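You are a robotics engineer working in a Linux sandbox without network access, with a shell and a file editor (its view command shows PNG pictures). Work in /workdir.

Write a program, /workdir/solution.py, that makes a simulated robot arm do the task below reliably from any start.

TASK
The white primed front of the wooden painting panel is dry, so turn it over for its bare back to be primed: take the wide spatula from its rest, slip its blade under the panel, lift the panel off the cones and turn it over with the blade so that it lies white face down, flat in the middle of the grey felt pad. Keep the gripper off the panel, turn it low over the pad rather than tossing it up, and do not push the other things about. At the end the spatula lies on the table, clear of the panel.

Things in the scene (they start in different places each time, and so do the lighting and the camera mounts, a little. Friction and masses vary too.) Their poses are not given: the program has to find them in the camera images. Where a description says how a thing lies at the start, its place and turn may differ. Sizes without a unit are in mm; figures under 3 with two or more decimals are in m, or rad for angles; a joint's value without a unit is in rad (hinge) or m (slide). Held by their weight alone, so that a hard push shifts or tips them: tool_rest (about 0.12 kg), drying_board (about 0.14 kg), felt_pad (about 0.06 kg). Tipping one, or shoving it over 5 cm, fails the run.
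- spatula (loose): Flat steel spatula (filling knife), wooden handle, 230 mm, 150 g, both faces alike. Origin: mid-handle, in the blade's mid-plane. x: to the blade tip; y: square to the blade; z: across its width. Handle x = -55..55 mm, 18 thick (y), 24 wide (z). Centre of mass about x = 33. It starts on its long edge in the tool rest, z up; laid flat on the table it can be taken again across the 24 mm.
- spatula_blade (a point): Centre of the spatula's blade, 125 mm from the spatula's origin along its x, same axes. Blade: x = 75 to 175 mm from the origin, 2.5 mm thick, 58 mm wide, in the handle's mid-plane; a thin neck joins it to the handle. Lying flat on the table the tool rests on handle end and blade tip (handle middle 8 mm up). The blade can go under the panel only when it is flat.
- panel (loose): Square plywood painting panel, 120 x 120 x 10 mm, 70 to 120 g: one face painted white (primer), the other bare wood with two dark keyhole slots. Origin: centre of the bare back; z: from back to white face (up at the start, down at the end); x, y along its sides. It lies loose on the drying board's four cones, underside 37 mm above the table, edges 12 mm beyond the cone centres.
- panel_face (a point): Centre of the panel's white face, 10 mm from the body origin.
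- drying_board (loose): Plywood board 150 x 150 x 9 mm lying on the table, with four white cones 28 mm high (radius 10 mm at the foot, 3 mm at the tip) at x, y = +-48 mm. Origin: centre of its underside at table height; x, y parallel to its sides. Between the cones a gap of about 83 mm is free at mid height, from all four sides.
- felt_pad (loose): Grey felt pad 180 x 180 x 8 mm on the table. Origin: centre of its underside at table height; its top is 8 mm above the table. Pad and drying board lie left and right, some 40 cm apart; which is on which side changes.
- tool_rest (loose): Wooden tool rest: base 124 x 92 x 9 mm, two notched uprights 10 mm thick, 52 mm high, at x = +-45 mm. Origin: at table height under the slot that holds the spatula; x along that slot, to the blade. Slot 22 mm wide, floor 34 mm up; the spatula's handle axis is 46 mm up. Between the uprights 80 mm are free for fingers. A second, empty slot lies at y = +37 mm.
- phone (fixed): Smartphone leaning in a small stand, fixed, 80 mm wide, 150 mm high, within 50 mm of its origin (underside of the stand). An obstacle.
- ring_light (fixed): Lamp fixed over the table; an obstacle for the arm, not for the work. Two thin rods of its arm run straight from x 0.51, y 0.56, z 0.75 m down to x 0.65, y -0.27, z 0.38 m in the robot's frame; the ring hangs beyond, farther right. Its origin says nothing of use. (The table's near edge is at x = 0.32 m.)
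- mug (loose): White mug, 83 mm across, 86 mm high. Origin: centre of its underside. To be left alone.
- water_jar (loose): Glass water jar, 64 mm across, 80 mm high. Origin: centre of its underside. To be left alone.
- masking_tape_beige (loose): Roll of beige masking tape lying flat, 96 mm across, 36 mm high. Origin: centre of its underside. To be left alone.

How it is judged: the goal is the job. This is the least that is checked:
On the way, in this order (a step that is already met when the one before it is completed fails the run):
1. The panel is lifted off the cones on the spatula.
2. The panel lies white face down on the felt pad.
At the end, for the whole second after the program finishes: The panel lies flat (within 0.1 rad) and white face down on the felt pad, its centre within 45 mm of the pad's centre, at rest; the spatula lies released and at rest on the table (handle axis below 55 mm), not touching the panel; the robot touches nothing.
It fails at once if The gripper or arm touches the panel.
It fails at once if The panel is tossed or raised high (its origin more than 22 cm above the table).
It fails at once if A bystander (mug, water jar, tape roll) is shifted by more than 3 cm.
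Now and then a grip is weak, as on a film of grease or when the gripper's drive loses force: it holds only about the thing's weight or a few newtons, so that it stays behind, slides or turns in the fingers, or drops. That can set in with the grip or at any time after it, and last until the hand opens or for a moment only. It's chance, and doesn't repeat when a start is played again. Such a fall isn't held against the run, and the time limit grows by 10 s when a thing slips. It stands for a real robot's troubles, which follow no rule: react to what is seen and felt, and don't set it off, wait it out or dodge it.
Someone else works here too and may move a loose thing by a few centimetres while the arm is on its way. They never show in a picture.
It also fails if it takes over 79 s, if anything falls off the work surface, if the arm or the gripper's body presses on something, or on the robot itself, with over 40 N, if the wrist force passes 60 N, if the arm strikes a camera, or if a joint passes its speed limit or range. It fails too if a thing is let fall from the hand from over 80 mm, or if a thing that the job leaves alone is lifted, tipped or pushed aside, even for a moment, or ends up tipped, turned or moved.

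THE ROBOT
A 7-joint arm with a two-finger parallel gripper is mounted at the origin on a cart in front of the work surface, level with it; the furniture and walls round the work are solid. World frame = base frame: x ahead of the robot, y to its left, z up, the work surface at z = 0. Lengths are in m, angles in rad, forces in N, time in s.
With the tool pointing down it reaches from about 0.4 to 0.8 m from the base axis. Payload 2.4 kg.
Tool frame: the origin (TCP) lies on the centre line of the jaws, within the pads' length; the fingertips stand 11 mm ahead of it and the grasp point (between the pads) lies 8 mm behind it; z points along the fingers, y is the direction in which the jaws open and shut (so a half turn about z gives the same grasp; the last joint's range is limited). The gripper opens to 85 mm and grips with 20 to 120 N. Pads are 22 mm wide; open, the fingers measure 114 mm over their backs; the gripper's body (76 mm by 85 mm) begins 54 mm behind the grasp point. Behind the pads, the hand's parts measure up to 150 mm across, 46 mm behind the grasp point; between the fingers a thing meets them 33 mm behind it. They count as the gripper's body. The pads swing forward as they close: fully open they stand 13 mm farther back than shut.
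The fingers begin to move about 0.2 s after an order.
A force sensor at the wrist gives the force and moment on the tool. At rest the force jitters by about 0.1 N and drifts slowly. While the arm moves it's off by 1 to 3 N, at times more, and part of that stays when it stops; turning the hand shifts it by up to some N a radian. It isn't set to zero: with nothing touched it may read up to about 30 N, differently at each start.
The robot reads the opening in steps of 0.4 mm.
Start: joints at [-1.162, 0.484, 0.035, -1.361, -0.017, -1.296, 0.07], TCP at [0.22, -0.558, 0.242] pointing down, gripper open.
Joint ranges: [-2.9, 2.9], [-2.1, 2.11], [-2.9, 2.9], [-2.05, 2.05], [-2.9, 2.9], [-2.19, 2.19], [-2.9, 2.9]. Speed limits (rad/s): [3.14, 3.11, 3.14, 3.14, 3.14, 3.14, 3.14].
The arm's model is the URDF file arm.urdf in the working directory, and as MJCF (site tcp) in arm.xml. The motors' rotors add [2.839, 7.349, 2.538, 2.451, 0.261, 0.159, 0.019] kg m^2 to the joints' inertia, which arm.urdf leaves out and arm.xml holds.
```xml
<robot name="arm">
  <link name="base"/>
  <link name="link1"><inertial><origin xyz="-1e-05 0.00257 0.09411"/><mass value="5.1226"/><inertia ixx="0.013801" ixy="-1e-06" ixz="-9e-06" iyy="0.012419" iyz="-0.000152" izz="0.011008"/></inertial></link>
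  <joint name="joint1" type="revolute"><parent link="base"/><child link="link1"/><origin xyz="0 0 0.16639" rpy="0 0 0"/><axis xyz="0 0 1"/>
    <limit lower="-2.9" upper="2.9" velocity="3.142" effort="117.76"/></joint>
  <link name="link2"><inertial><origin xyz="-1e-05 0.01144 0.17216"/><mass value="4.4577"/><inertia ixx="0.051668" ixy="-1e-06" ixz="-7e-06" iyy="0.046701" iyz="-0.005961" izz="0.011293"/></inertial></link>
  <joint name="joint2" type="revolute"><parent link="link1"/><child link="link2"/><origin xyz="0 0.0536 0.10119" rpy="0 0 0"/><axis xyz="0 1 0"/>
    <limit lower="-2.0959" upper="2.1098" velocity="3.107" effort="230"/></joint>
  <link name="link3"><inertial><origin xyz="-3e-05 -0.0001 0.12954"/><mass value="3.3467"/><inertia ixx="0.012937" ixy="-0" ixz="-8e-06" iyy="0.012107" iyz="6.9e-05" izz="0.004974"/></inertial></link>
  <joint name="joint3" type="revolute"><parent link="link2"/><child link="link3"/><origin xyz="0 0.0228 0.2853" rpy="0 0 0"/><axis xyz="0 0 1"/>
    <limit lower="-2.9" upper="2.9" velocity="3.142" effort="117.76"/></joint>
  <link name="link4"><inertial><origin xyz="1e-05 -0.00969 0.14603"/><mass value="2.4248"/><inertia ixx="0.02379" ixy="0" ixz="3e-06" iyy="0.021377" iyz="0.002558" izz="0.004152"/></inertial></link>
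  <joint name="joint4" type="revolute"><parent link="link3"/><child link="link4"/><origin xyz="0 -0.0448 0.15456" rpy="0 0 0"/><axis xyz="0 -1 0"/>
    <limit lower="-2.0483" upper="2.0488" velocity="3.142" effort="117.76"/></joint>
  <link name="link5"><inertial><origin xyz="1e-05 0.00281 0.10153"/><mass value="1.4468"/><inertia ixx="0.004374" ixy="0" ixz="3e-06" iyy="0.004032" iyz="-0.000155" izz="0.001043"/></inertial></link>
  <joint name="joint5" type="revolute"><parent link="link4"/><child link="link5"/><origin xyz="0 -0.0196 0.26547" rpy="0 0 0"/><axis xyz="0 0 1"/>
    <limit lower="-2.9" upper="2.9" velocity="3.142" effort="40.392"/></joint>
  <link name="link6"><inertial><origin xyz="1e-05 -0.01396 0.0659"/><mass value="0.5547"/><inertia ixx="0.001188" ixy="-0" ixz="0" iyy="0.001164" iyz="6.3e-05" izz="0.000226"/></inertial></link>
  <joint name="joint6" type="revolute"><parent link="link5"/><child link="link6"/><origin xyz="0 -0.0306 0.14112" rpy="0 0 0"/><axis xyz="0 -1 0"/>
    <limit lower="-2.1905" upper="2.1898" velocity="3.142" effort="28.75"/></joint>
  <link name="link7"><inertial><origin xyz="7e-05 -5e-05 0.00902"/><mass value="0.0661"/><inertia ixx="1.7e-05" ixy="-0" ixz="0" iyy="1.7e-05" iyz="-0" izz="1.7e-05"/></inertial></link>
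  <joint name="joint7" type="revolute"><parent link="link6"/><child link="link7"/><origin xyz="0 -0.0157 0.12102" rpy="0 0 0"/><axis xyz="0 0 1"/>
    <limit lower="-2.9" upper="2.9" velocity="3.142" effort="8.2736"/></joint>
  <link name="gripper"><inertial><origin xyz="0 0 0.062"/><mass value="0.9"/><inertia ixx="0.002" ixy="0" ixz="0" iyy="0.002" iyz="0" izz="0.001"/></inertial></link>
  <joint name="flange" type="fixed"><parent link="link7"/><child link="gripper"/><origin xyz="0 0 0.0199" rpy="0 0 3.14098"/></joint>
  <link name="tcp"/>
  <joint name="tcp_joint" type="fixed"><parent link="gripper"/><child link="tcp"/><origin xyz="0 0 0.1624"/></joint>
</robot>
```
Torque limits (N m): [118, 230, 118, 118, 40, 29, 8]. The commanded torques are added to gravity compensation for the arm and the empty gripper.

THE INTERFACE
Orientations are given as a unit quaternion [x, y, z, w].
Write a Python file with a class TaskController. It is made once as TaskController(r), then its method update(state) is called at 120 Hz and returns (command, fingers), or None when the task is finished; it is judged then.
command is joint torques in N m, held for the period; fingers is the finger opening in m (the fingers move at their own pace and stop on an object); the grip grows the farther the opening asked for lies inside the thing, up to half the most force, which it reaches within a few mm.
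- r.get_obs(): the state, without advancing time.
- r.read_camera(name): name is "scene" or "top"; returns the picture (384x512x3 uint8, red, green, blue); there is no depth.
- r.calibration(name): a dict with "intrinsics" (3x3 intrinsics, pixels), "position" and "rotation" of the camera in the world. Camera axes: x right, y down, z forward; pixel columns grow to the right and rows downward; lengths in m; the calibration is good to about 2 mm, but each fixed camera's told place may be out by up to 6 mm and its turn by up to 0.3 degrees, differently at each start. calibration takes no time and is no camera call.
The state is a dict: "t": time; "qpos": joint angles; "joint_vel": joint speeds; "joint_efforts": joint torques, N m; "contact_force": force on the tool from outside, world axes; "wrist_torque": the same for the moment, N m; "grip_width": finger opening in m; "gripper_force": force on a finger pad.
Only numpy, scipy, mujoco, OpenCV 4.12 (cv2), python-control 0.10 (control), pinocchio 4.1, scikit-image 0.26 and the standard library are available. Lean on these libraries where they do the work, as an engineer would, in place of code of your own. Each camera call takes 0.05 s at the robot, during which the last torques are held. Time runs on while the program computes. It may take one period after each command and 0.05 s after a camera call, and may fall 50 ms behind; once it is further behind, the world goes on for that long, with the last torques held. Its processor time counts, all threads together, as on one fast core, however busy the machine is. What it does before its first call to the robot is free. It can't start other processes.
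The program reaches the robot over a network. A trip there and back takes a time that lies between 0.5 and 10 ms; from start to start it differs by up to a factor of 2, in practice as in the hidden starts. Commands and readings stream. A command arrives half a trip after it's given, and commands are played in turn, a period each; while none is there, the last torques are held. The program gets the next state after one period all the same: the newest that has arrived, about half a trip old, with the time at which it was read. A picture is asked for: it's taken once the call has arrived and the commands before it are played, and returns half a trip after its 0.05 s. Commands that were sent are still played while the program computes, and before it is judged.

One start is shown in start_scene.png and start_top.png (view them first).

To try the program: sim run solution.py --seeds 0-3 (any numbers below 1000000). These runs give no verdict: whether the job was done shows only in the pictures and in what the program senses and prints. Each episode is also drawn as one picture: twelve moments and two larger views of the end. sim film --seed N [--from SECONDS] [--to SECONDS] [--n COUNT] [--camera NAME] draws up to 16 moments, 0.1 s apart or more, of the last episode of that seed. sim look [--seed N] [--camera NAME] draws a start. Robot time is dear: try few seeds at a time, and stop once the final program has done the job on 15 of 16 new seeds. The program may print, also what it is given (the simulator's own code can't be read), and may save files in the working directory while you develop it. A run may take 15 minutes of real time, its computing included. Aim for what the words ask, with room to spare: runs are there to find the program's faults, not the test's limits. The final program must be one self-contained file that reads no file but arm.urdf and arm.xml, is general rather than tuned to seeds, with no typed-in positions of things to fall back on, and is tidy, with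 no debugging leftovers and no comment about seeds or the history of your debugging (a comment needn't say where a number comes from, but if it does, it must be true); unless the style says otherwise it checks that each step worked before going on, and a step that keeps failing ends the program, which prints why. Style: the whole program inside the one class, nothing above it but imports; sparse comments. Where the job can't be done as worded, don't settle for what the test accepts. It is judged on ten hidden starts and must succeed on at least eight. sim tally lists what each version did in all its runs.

```bash
cd /workdir; ls -la; cat arm.xml; sim --help; nproc; python -V
```

View /workdir/start_scene.png

View /workdir/start_top.png

```text
total 636
drwxr-xr-x  3 agent agent   4096 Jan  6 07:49 .
drwxr-xr-x 23 root  root    4096 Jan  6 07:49 ..
-rw-r--r--  1 agent agent   3470 Jan  1  1970 arm.urdf
-rw-r--r--  1 agent agent   2407 Jan  1  1970 arm.xml
drwxr-xr-x  2 agent agent   4096 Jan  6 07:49 pics
-rw-r--r--  1 agent agent 311471 Jan  1  1970 start_scene.png
-rw-r--r--  1 agent agent 313368 Jan  1  1970 start_top.png
<mujoco model="arm">
  <compiler angle="radian" eulerseq="XYZ"/>
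  <worldbody>
    <body name="link1" pos="0 0 0.16639" euler="0 0 0">
      <joint name="joint1" axis="0 0 1" range="-2.9 2.9" armature="2.84"/>
      <inertial pos="-1e-05 0.00257 0.09411" mass="5.1226" fullinertia="0.013801 0.012419 0.011008 -1e-06 -9e-06 -0.000152"/>
      <body name="link2" pos="0 0.0536 0.10119" euler="0 0 0">
        <joint name="joint2" axis="0 1 0" range="-2.0959 2.1098" armature="7.35"/>
        <inertial pos="-1e-05 0.01144 0.17216" mass="4.4577" fullinertia="0.051668 0.046701 0.011293 -1e-06 -7e-06 -0.005961"/>
        <body name="link3" pos="0 0.0228 0.2853" euler="0 0 0">
          <joint name="joint3" axis="0 0 1" range="-2.9 2.9" armature="2.54"/>
          <inertial pos="-3e-05 -0.0001 0.12954" mass="3.3467" fullinertia="0.012937 0.012107 0.004974 -0 -8e-06 6.9e-05"/>
          <body name="link4" pos="0 -0.0448 0.15456" euler="0 0 0">
            <joint name="joint4" axis="0 -1 0" range="-2.0483 2.0488" armature="2.45"/>
            <inertial pos="1e-05 -0.00969 0.14603" mass="2.4248" fullinertia="0.02379 0.021377 0.004152 0 3e-06 0.002558"/>
            <body name="link5" pos="0 -0.0196 0.26547" euler="0 0 0">
              <joint name="joint5" axis="0 0 1" range="-2.9 2.9" armature="0.261"/>
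              <inertial pos="1e-05 0.00281 0.10153" mass="1.4468" fullinertia="0.004374 0.004032 0.001043 0 3e-06 -0.000155"/>
              <body name="link6" pos="0 -0.0306 0.14112" euler="0 0 0">
                <joint name="joint6" axis="0 -1 0" range="-2.1905 2.1898" armature="0.159"/>
                <inertial pos="1e-05 -0.01396 0.0659" mass="0.5547" fullinertia="0.001188 0.001164 0.000226 -0 0 6.3e-05"/>
                <body name="link7" pos="0 -0.0157 0.12102" euler="0 0 0">
                  <joint name="joint7" axis="0 0 1" range="-2.9 2.9" armature="0.0186"/>
                  <inertial pos="7e-05 -5e-05 0.00902" mass="0.0661" fullinertia="1.7e-05 1.7e-05 1.7e-05 -0 0 -0"/>
                  <body name="gripper" pos="0 0 0.0199" euler="0 0 3.14098">
                    <inertial pos="0 0 0.062" mass="0.9" diaginertia="0.002 0.002 0.001"/>
                    <site name="tcp" pos="0 0 0.1624"/>
                  </body>
                </body>
              </body>
            </body>
          </body>
        </body>
      </body>
    </body>
  </worldbody>
</mujoco>usage: sim [-h] {run,look,film,tally} ...

positional arguments:
  {run,look,film,tally}

options:
  -h, --help            show this help message and exit
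4
Python 3.13.15
```

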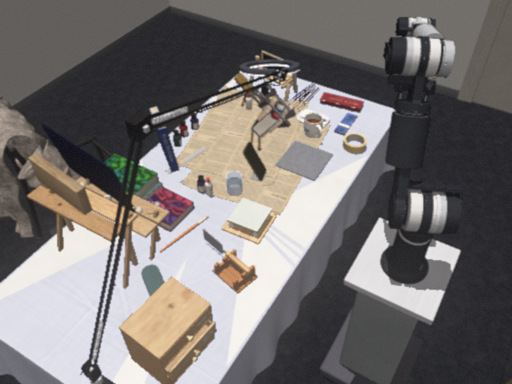

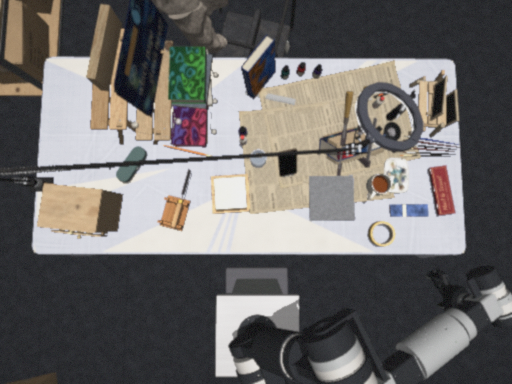

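```bash
cd /workdir; for c in run look film tally; do sim $c --help; done; ls pics; for s in 1 2 3; do sim look --seed $s; done; ls pics; python -c "import matplotlib; print(matplotlib.__version__)"; pip list 2>/dev/null
```

```text
usage: sim run [-h] [--seeds SEEDS] [--film] program

positional arguments:
  program

options:
  -h, --help     show this help message and exit
  --seeds SEEDS
  --film
usage: sim look [-h] [--seed SEED] [--camera CAMERA]

options:
  -h, --help       show this help message and exit
  --seed SEED
  --camera CAMERA
usage: sim film [-h] [--seed SEED] [--from START] [--to STOP] [--n N]
                [--camera CAMERA]

options:
  -h, --help       show this help message and exit
  --seed SEED
  --from START
  --to STOP
  --n N
  --camera CAMERA
usage: sim tally [-h] [program]

positional arguments:
  program

options:
  -h, --help  show this help message and exit
picture: /workdir/pics/look_1.png
picture: /workdir/pics/look_2.png
picture: /workdir/pics/look_3.png
look_1.png
look_2.png
look_3.png
3.11.2
```

View /workdir/pics/look_1.png

View /workdir/pics/look_2.png

View /workdir/pics/look_3.png

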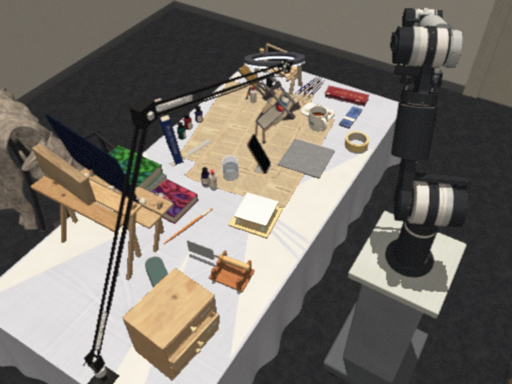

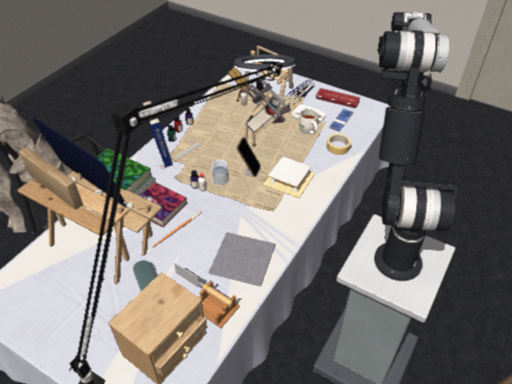

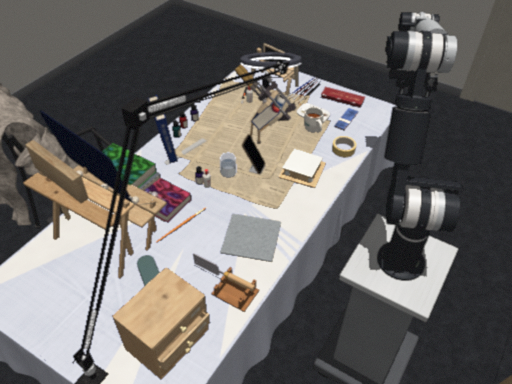

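```bash
cd /workdir; mkdir -p data dev; cat > dev/grab.py <<'E'
import numpy as np, pickle, os, time
class TaskController:
    def __init__(s,r):
        s.r=r
        d={}
        d['obs']=r.get_obs()
        for n in('top','scene'):
            d[n]=[r.read_camera(n) for _ in range(2)]; d[n+'_cal']=r.calibration(n)
        d['obs2']=r.get_obs()
        pickle.dump(d,open('/workdir/data/g_%d.pkl'%time.time_ns(),'wb'))
        print(d['obs'],d['obs2'],d['top_cal'],d['scene_cal'])
    def update(s,st): return None
E
time sim run dev/grab.py --seeds 0-1; ls data pics
```

```text
seed 0: ran (1.51 s)
  peaks (forces smoothed over 0.04 s; joint_speed as a share of its limit): {'wrist_N': 0.03, 'joint_speed': 0.0}
  printed:
    {'t': 0.0, 'qpos': array([-1.16231403,  0.48550783,  0.03539227, -1.36186183, -0.01701111,
           -1.29653191,  0.070124  ]), 'joint_vel': array([-8.80737685e-04, -3.64930924e-04, -7.25076350e-04, -2.90839994e-05,
            4.11425178e-04,  1.34917177e-03,  1.35203296e-04]), 'joint_efforts': array([-1.23939166e-02, -3.51079572e+01, -1.53655800e+00,  1.42427611e+01,
           -6.18037464e-01, -3.62205568e-03,  1.22338857e-02]), 'contact_force': array([ 2.52444884,  4.79039669, -8.01998507]), 'wrist_torque': array([ 0.15187036, -0.01175192,  0.0377427 ]), 'gripper_force': 0.0, 'grip_width': 0.085323} {'t': 0.2083, 'qpos': array([-1.16232953,  0.48549568,  0.0353678 , -1.36187269, -0.01700714,
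           -1.29648907,  0.07009697]), 'joint_vel': array([ 1.63821779e-04,  2.18117023e-04, -4.43357738e-04, -6.85675604e-05,
           -6.96472328e-05, -8.58247959e-05,  7.21635110e-05]), 'joint_efforts': array([-9.07810292e-03, -3.50217748e+01, -1.54440407e+00,  1.41876381e+01,
           -6.02839008e-01,  1.12276275e-03,  9.28959436e-03]), 'contact_force': array([ 2.51555688,  4.81770461, -8.00972595]), 'wrist_torque': array([ 0.15286431, -0.01636895,  0.06091965]), 'gripper_force': 0.0, 'grip_width': 0.085323} {'intrinsics': array([[334.08874848,   0.        , 257.46158474],
           [  0.        , 334.08874848, 188.4034715 ],
           [  0.        ,   0.        ,   1.        ]]), 'position': array([0.4669158 , 0.01106467, 1.30849655]), 'rotation': array([ 0.70751298, -0.70557441,  0.02873099, -0.0276525 ])} {'intrinsics': array([[499.77321696,   0.        , 259.3736456 ],
           [  0.        , 499.77321696, 195.51160353],
           [  0.        ,   0.        ,   1.        ]]), 'position': array([-0.10848031,  1.09938504,  1.34939045]), 'rotation': array([-0.22806036,  0.90026336, -0.35703822,  0.10019019])}
seed 1: ran (1.62 s, 0.12 s of it while the program computed)
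  peaks (forces smoothed over 0.04 s; joint_speed as a share of its limit): {'wrist_N': 0.04, 'joint_speed': 0.0}
  printed:
    {'t': 0.0, 'qpos': array([-1.16229845,  0.48552211,  0.03537054, -1.36187734, -0.0170067 ,
           -1.2964907 ,  0.0700932 ]), 'joint_vel': array([-7.52820441e-04, -4.00669224e-05,  9.43852548e-04,  7.27668147e-04,
            5.21230202e-04,  6.85181406e-04,  3.85816494e-04]), 'joint_efforts': array([-1.06155933e-02, -3.50947247e+01, -1.53019669e+00,  1.42585128e+01,
           -6.06250197e-01,  1.46011843e-03,  1.20267016e-02]), 'contact_force': array([ 0.69635251, -4.61074063, -2.0692465 ]), 'wrist_torque': array([ 0.01624322, -0.01356862,  0.00894858]), 'gripper_force': 0.0, 'grip_width': 0.085323} {'t': 0.325, 'qpos': array([-1.16231672,  0.48550715,  0.03535373, -1.36185846, -0.01701773,
           -1.2965115 ,  0.07006868]), 'joint_vel': array([ 3.47567415e-05, -2.25071578e-04, -1.39666514e-04,  4.72936044e-04,
            1.28454758e-04, -6.23457625e-04, -6.24724643e-04]), 'joint_efforts': array([ 2.46694208e-02, -3.50438594e+01, -1.54657404e+00,  1.41865483e+01,
           -6.18006805e-01, -3.90974191e-03,  2.84674726e-03]), 'contact_force': array([ 0.68830055, -4.54941817, -2.10474214]), 'wrist_torque': array([-0.00252631,  0.0047088 ,  0.01124247]), 'gripper_force': 0.0, 'grip_width': 0.085323} {'intrinsics': array([[334.08874848,   0.        , 257.46158474],
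           [  0.        , 334.08874848, 188.4034715 ],
           [  0.        ,   0.        ,   1.        ]]), 'position': array([4.66692026e-01, 3.74071943e-04, 1.30401280e+00]), 'rotation': array([-0.70003661,  0.71356709, -0.02164234,  0.01738834])} {'intrinsics': array([[499.77321696,   0.        , 259.3736456 ],
           [  0.        , 499.77321696, 195.51160353],
           [  0.        ,   0.        ,   1.        ]]), 'position': array([-0.09230921,  1.11776988,  1.35205959]), 'rotation': array([-0.24917566,  0.89459608, -0.3567426 ,  0.10170574])}
2 run
data:
g_1799221931287798679.pkl
g_1799221936149794531.pkl

pics:
look_1.png
look_2.png
look_3.png

real	0m30.028s
user	0m0.036s
sys	0m0.014s
```

```bash
cd /workdir; sed -i '/print(d/d' dev/grab.py; time sim run dev/grab.py --seeds 2-23 | grep -c ran; ls data pics | head -50
cat > dev/common.py <<'E'
import numpy as np, pickle, glob, cv2
from scipy.spatial.transform import Rotation as Rot
D=[pickle.load(open(f,'rb')) for f in sorted(glob.glob('/workdir/data/g_*.pkl'))]
def proj(cal,P):
    R=Rot.from_quat(cal['rotation']).as_matrix()
    c=(np.asarray(P)-cal['position'])@R
    u=c@cal['intrinsics'].T
    return u[...,:2]/u[...,2:]
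def ortho(img,cal,z,x0=.28,x1=.85,y0=-.6,y1=.65,res=.001):
    xs=np.arange(x1,x0,-res); ys=np.arange(y1,y0,-res)
    X,Y=np.meshgrid(xs,ys,indexing='ij')
    u=proj(cal,np.stack([X,Y,X*0+z],-1)).astype(np.float32)
    return cv2.remap(img,u[...,0],u[...,1],cv2.INTER_CUBIC)
def save(n,im): cv2.imwrite('/workdir/pics/'+n+'.png',im[...,::-1])
E
cd dev; python -c "
from common import *
print(len(D))
ims=[ortho(d['top'][0],d['top_cal'],0,res=.002) for d in D]
for k in range(2): save('o%d'%k,np.vstack([np.hstack(ims[12*k+3*i:12*k+3*i+3]) for i in range(4)]))
d=D[0]; print(np.std(d['top'][0].astype(float)-d['top'][1]))
"
```

```text
22
data:
g_1799221931287798679.pkl
g_1799221936149794531.pkl
g_1799221975418100423.pkl
g_1799221976417068938.pkl
g_1799221983346061518.pkl
g_1799221983452930643.pkl
g_1799221990577156846.pkl
g_1799221994500947255.pkl
g_1799222000511766093.pkl
g_1799222002880384276.pkl
g_1799222006426741330.pkl
g_1799222008119696943.pkl
g_1799222012307481706.pkl
g_1799222014708191045.pkl
g_1799222017001342366.pkl
g_1799222019492470655.pkl
g_1799222024068777495.pkl
g_1799222024880817972.pkl
g_1799222026476807358.pkl
g_1799222029949174985.pkl
g_1799222032749919076.pkl
g_1799222034041727721.pkl
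g_1799222037464484442.pkl
g_1799222039516718466.pkl

pics:
look_1.png
look_2.png
look_3.png
24
2.8630466723599706

real	1m35.252s
user	0m0.033s
sys	0m0.067s
```

View /workdir/pics/o0.png

View /workdir/pics/o1.png

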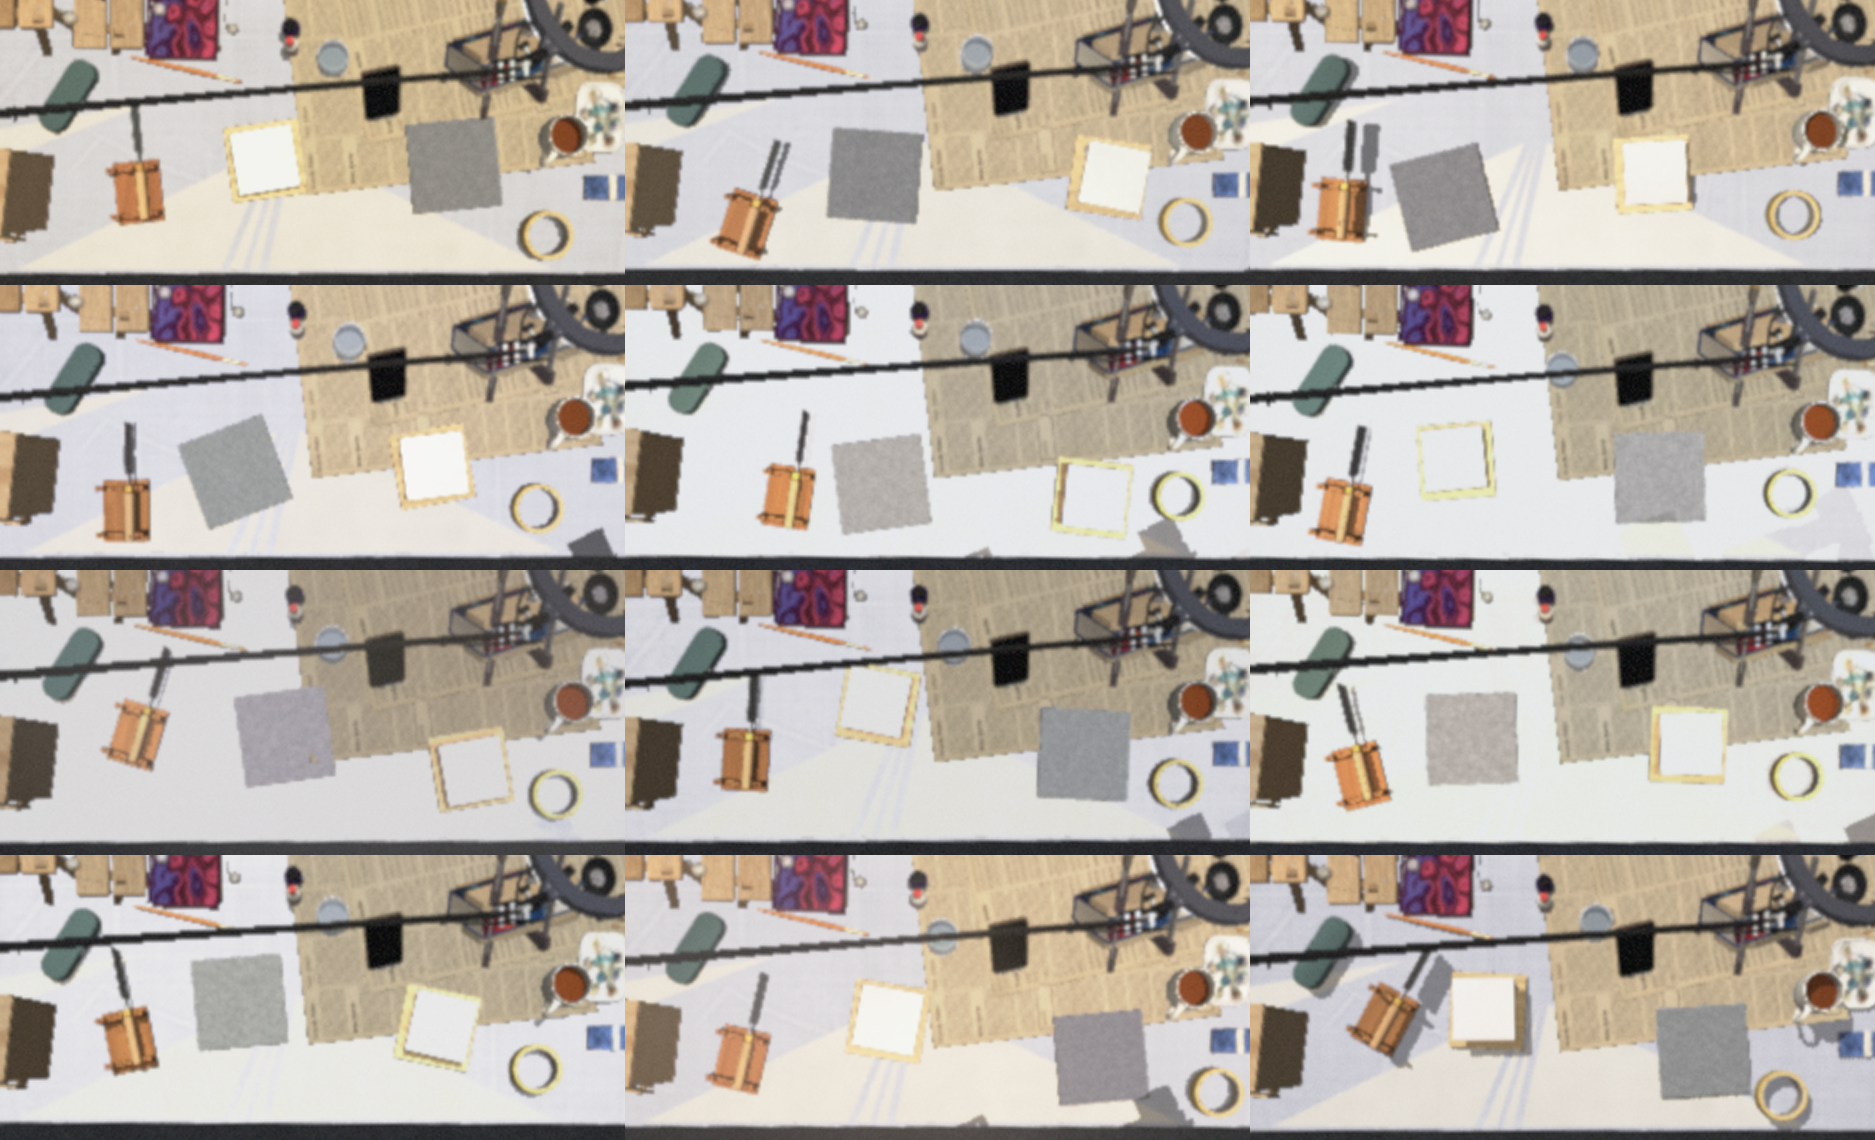

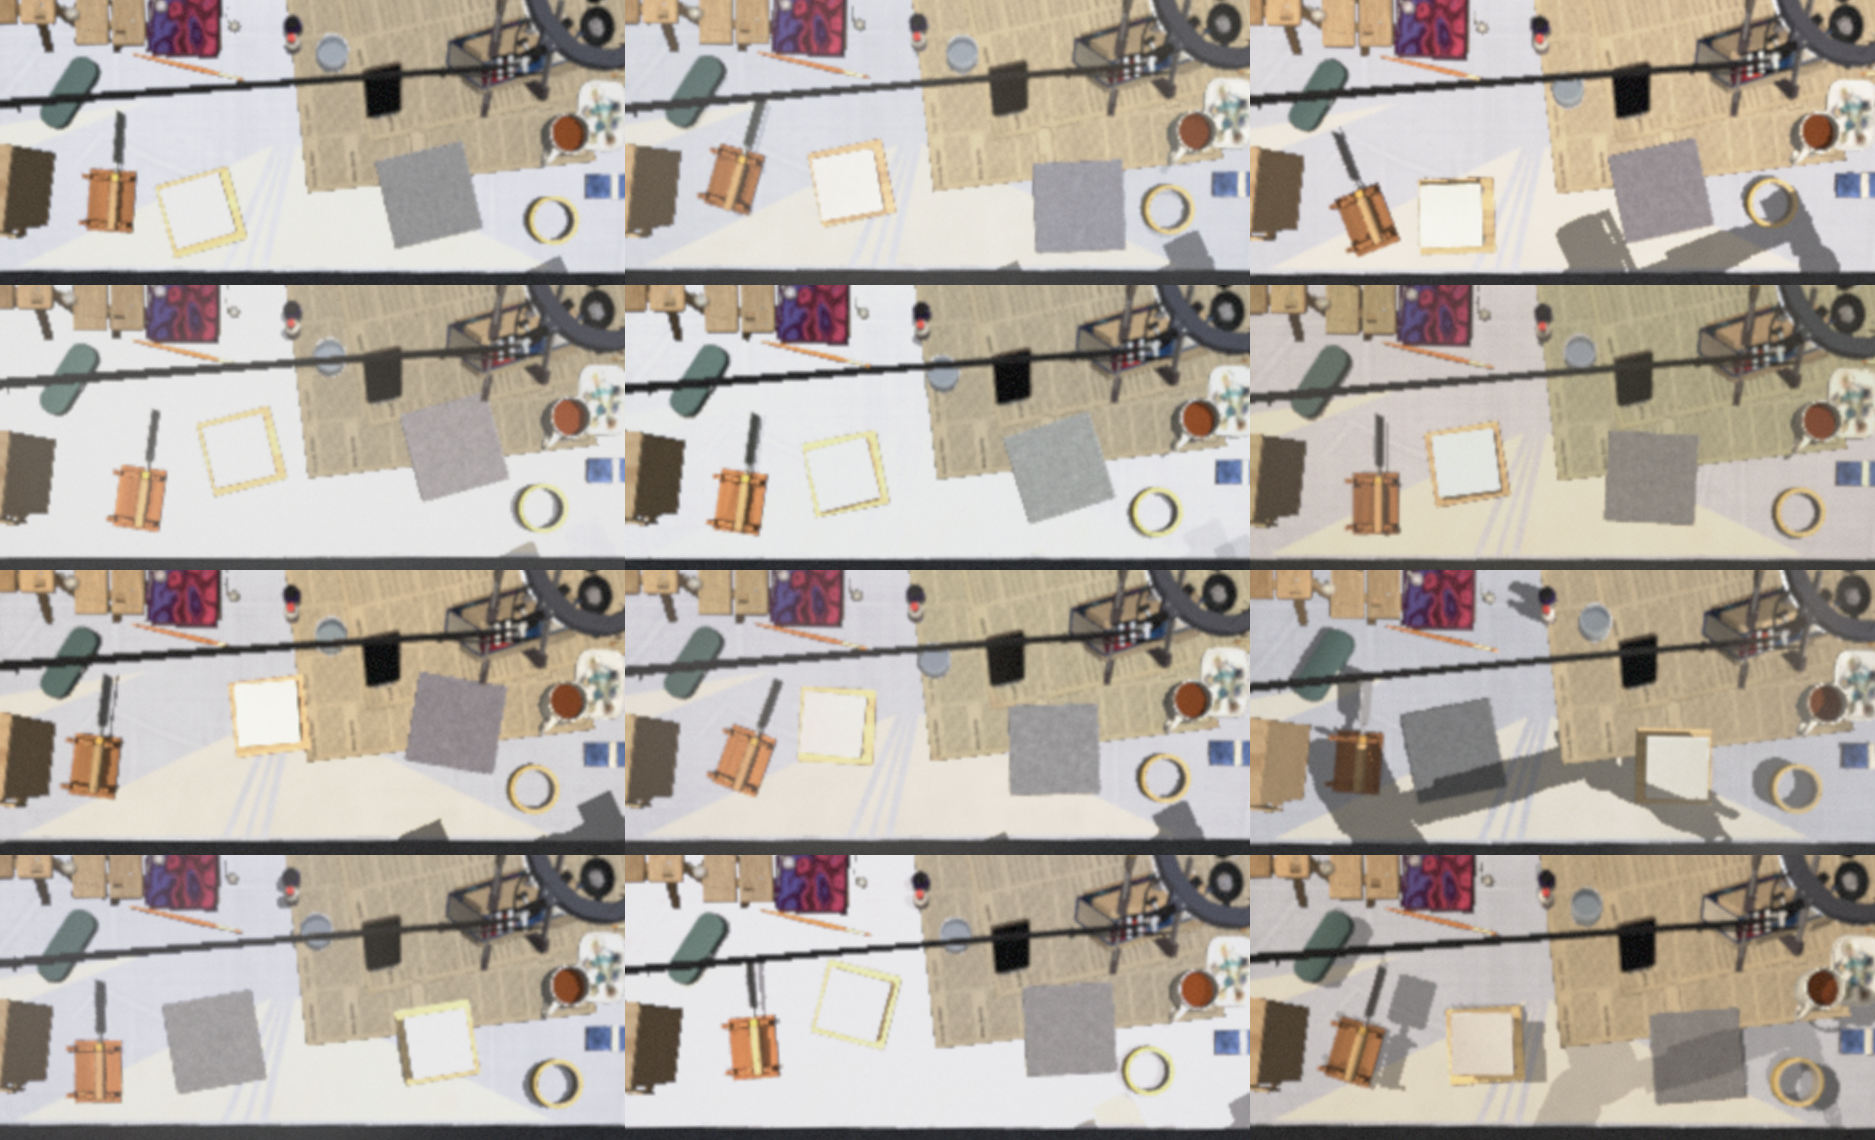

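```bash
cd /workdir/dev; python -c "
from common import *
rows=[]
for i in (0,1,20,23):
    d=D[i]
    s=np.mean(d['scene'],0).astype(np.uint8); t=np.mean(d['top'],0).astype(np.uint8)
    a=cv2.resize(s[190:310,165:305],None,fx=5,fy=5,interpolation=cv2.INTER_CUBIC)
    b=cv2.resize(t[140:260,130:270],None,fx=5,fy=5,interpolation=cv2.INTER_CUBIC)
    rows.append(np.hstack([a,b]))
save('z0',np.vstack(rows[:2]));save('z1',np.vstack(rows[2:]))
save('z2',cv2.resize(np.mean(D[0]['scene'],0).astype(np.uint8),None,fx=3,fy=3,interpolation=cv2.INTER_CUBIC))
"
```

View /workdir/pics/z0.png

View /workdir/pics/z1.png

View /workdir/pics/z2.png

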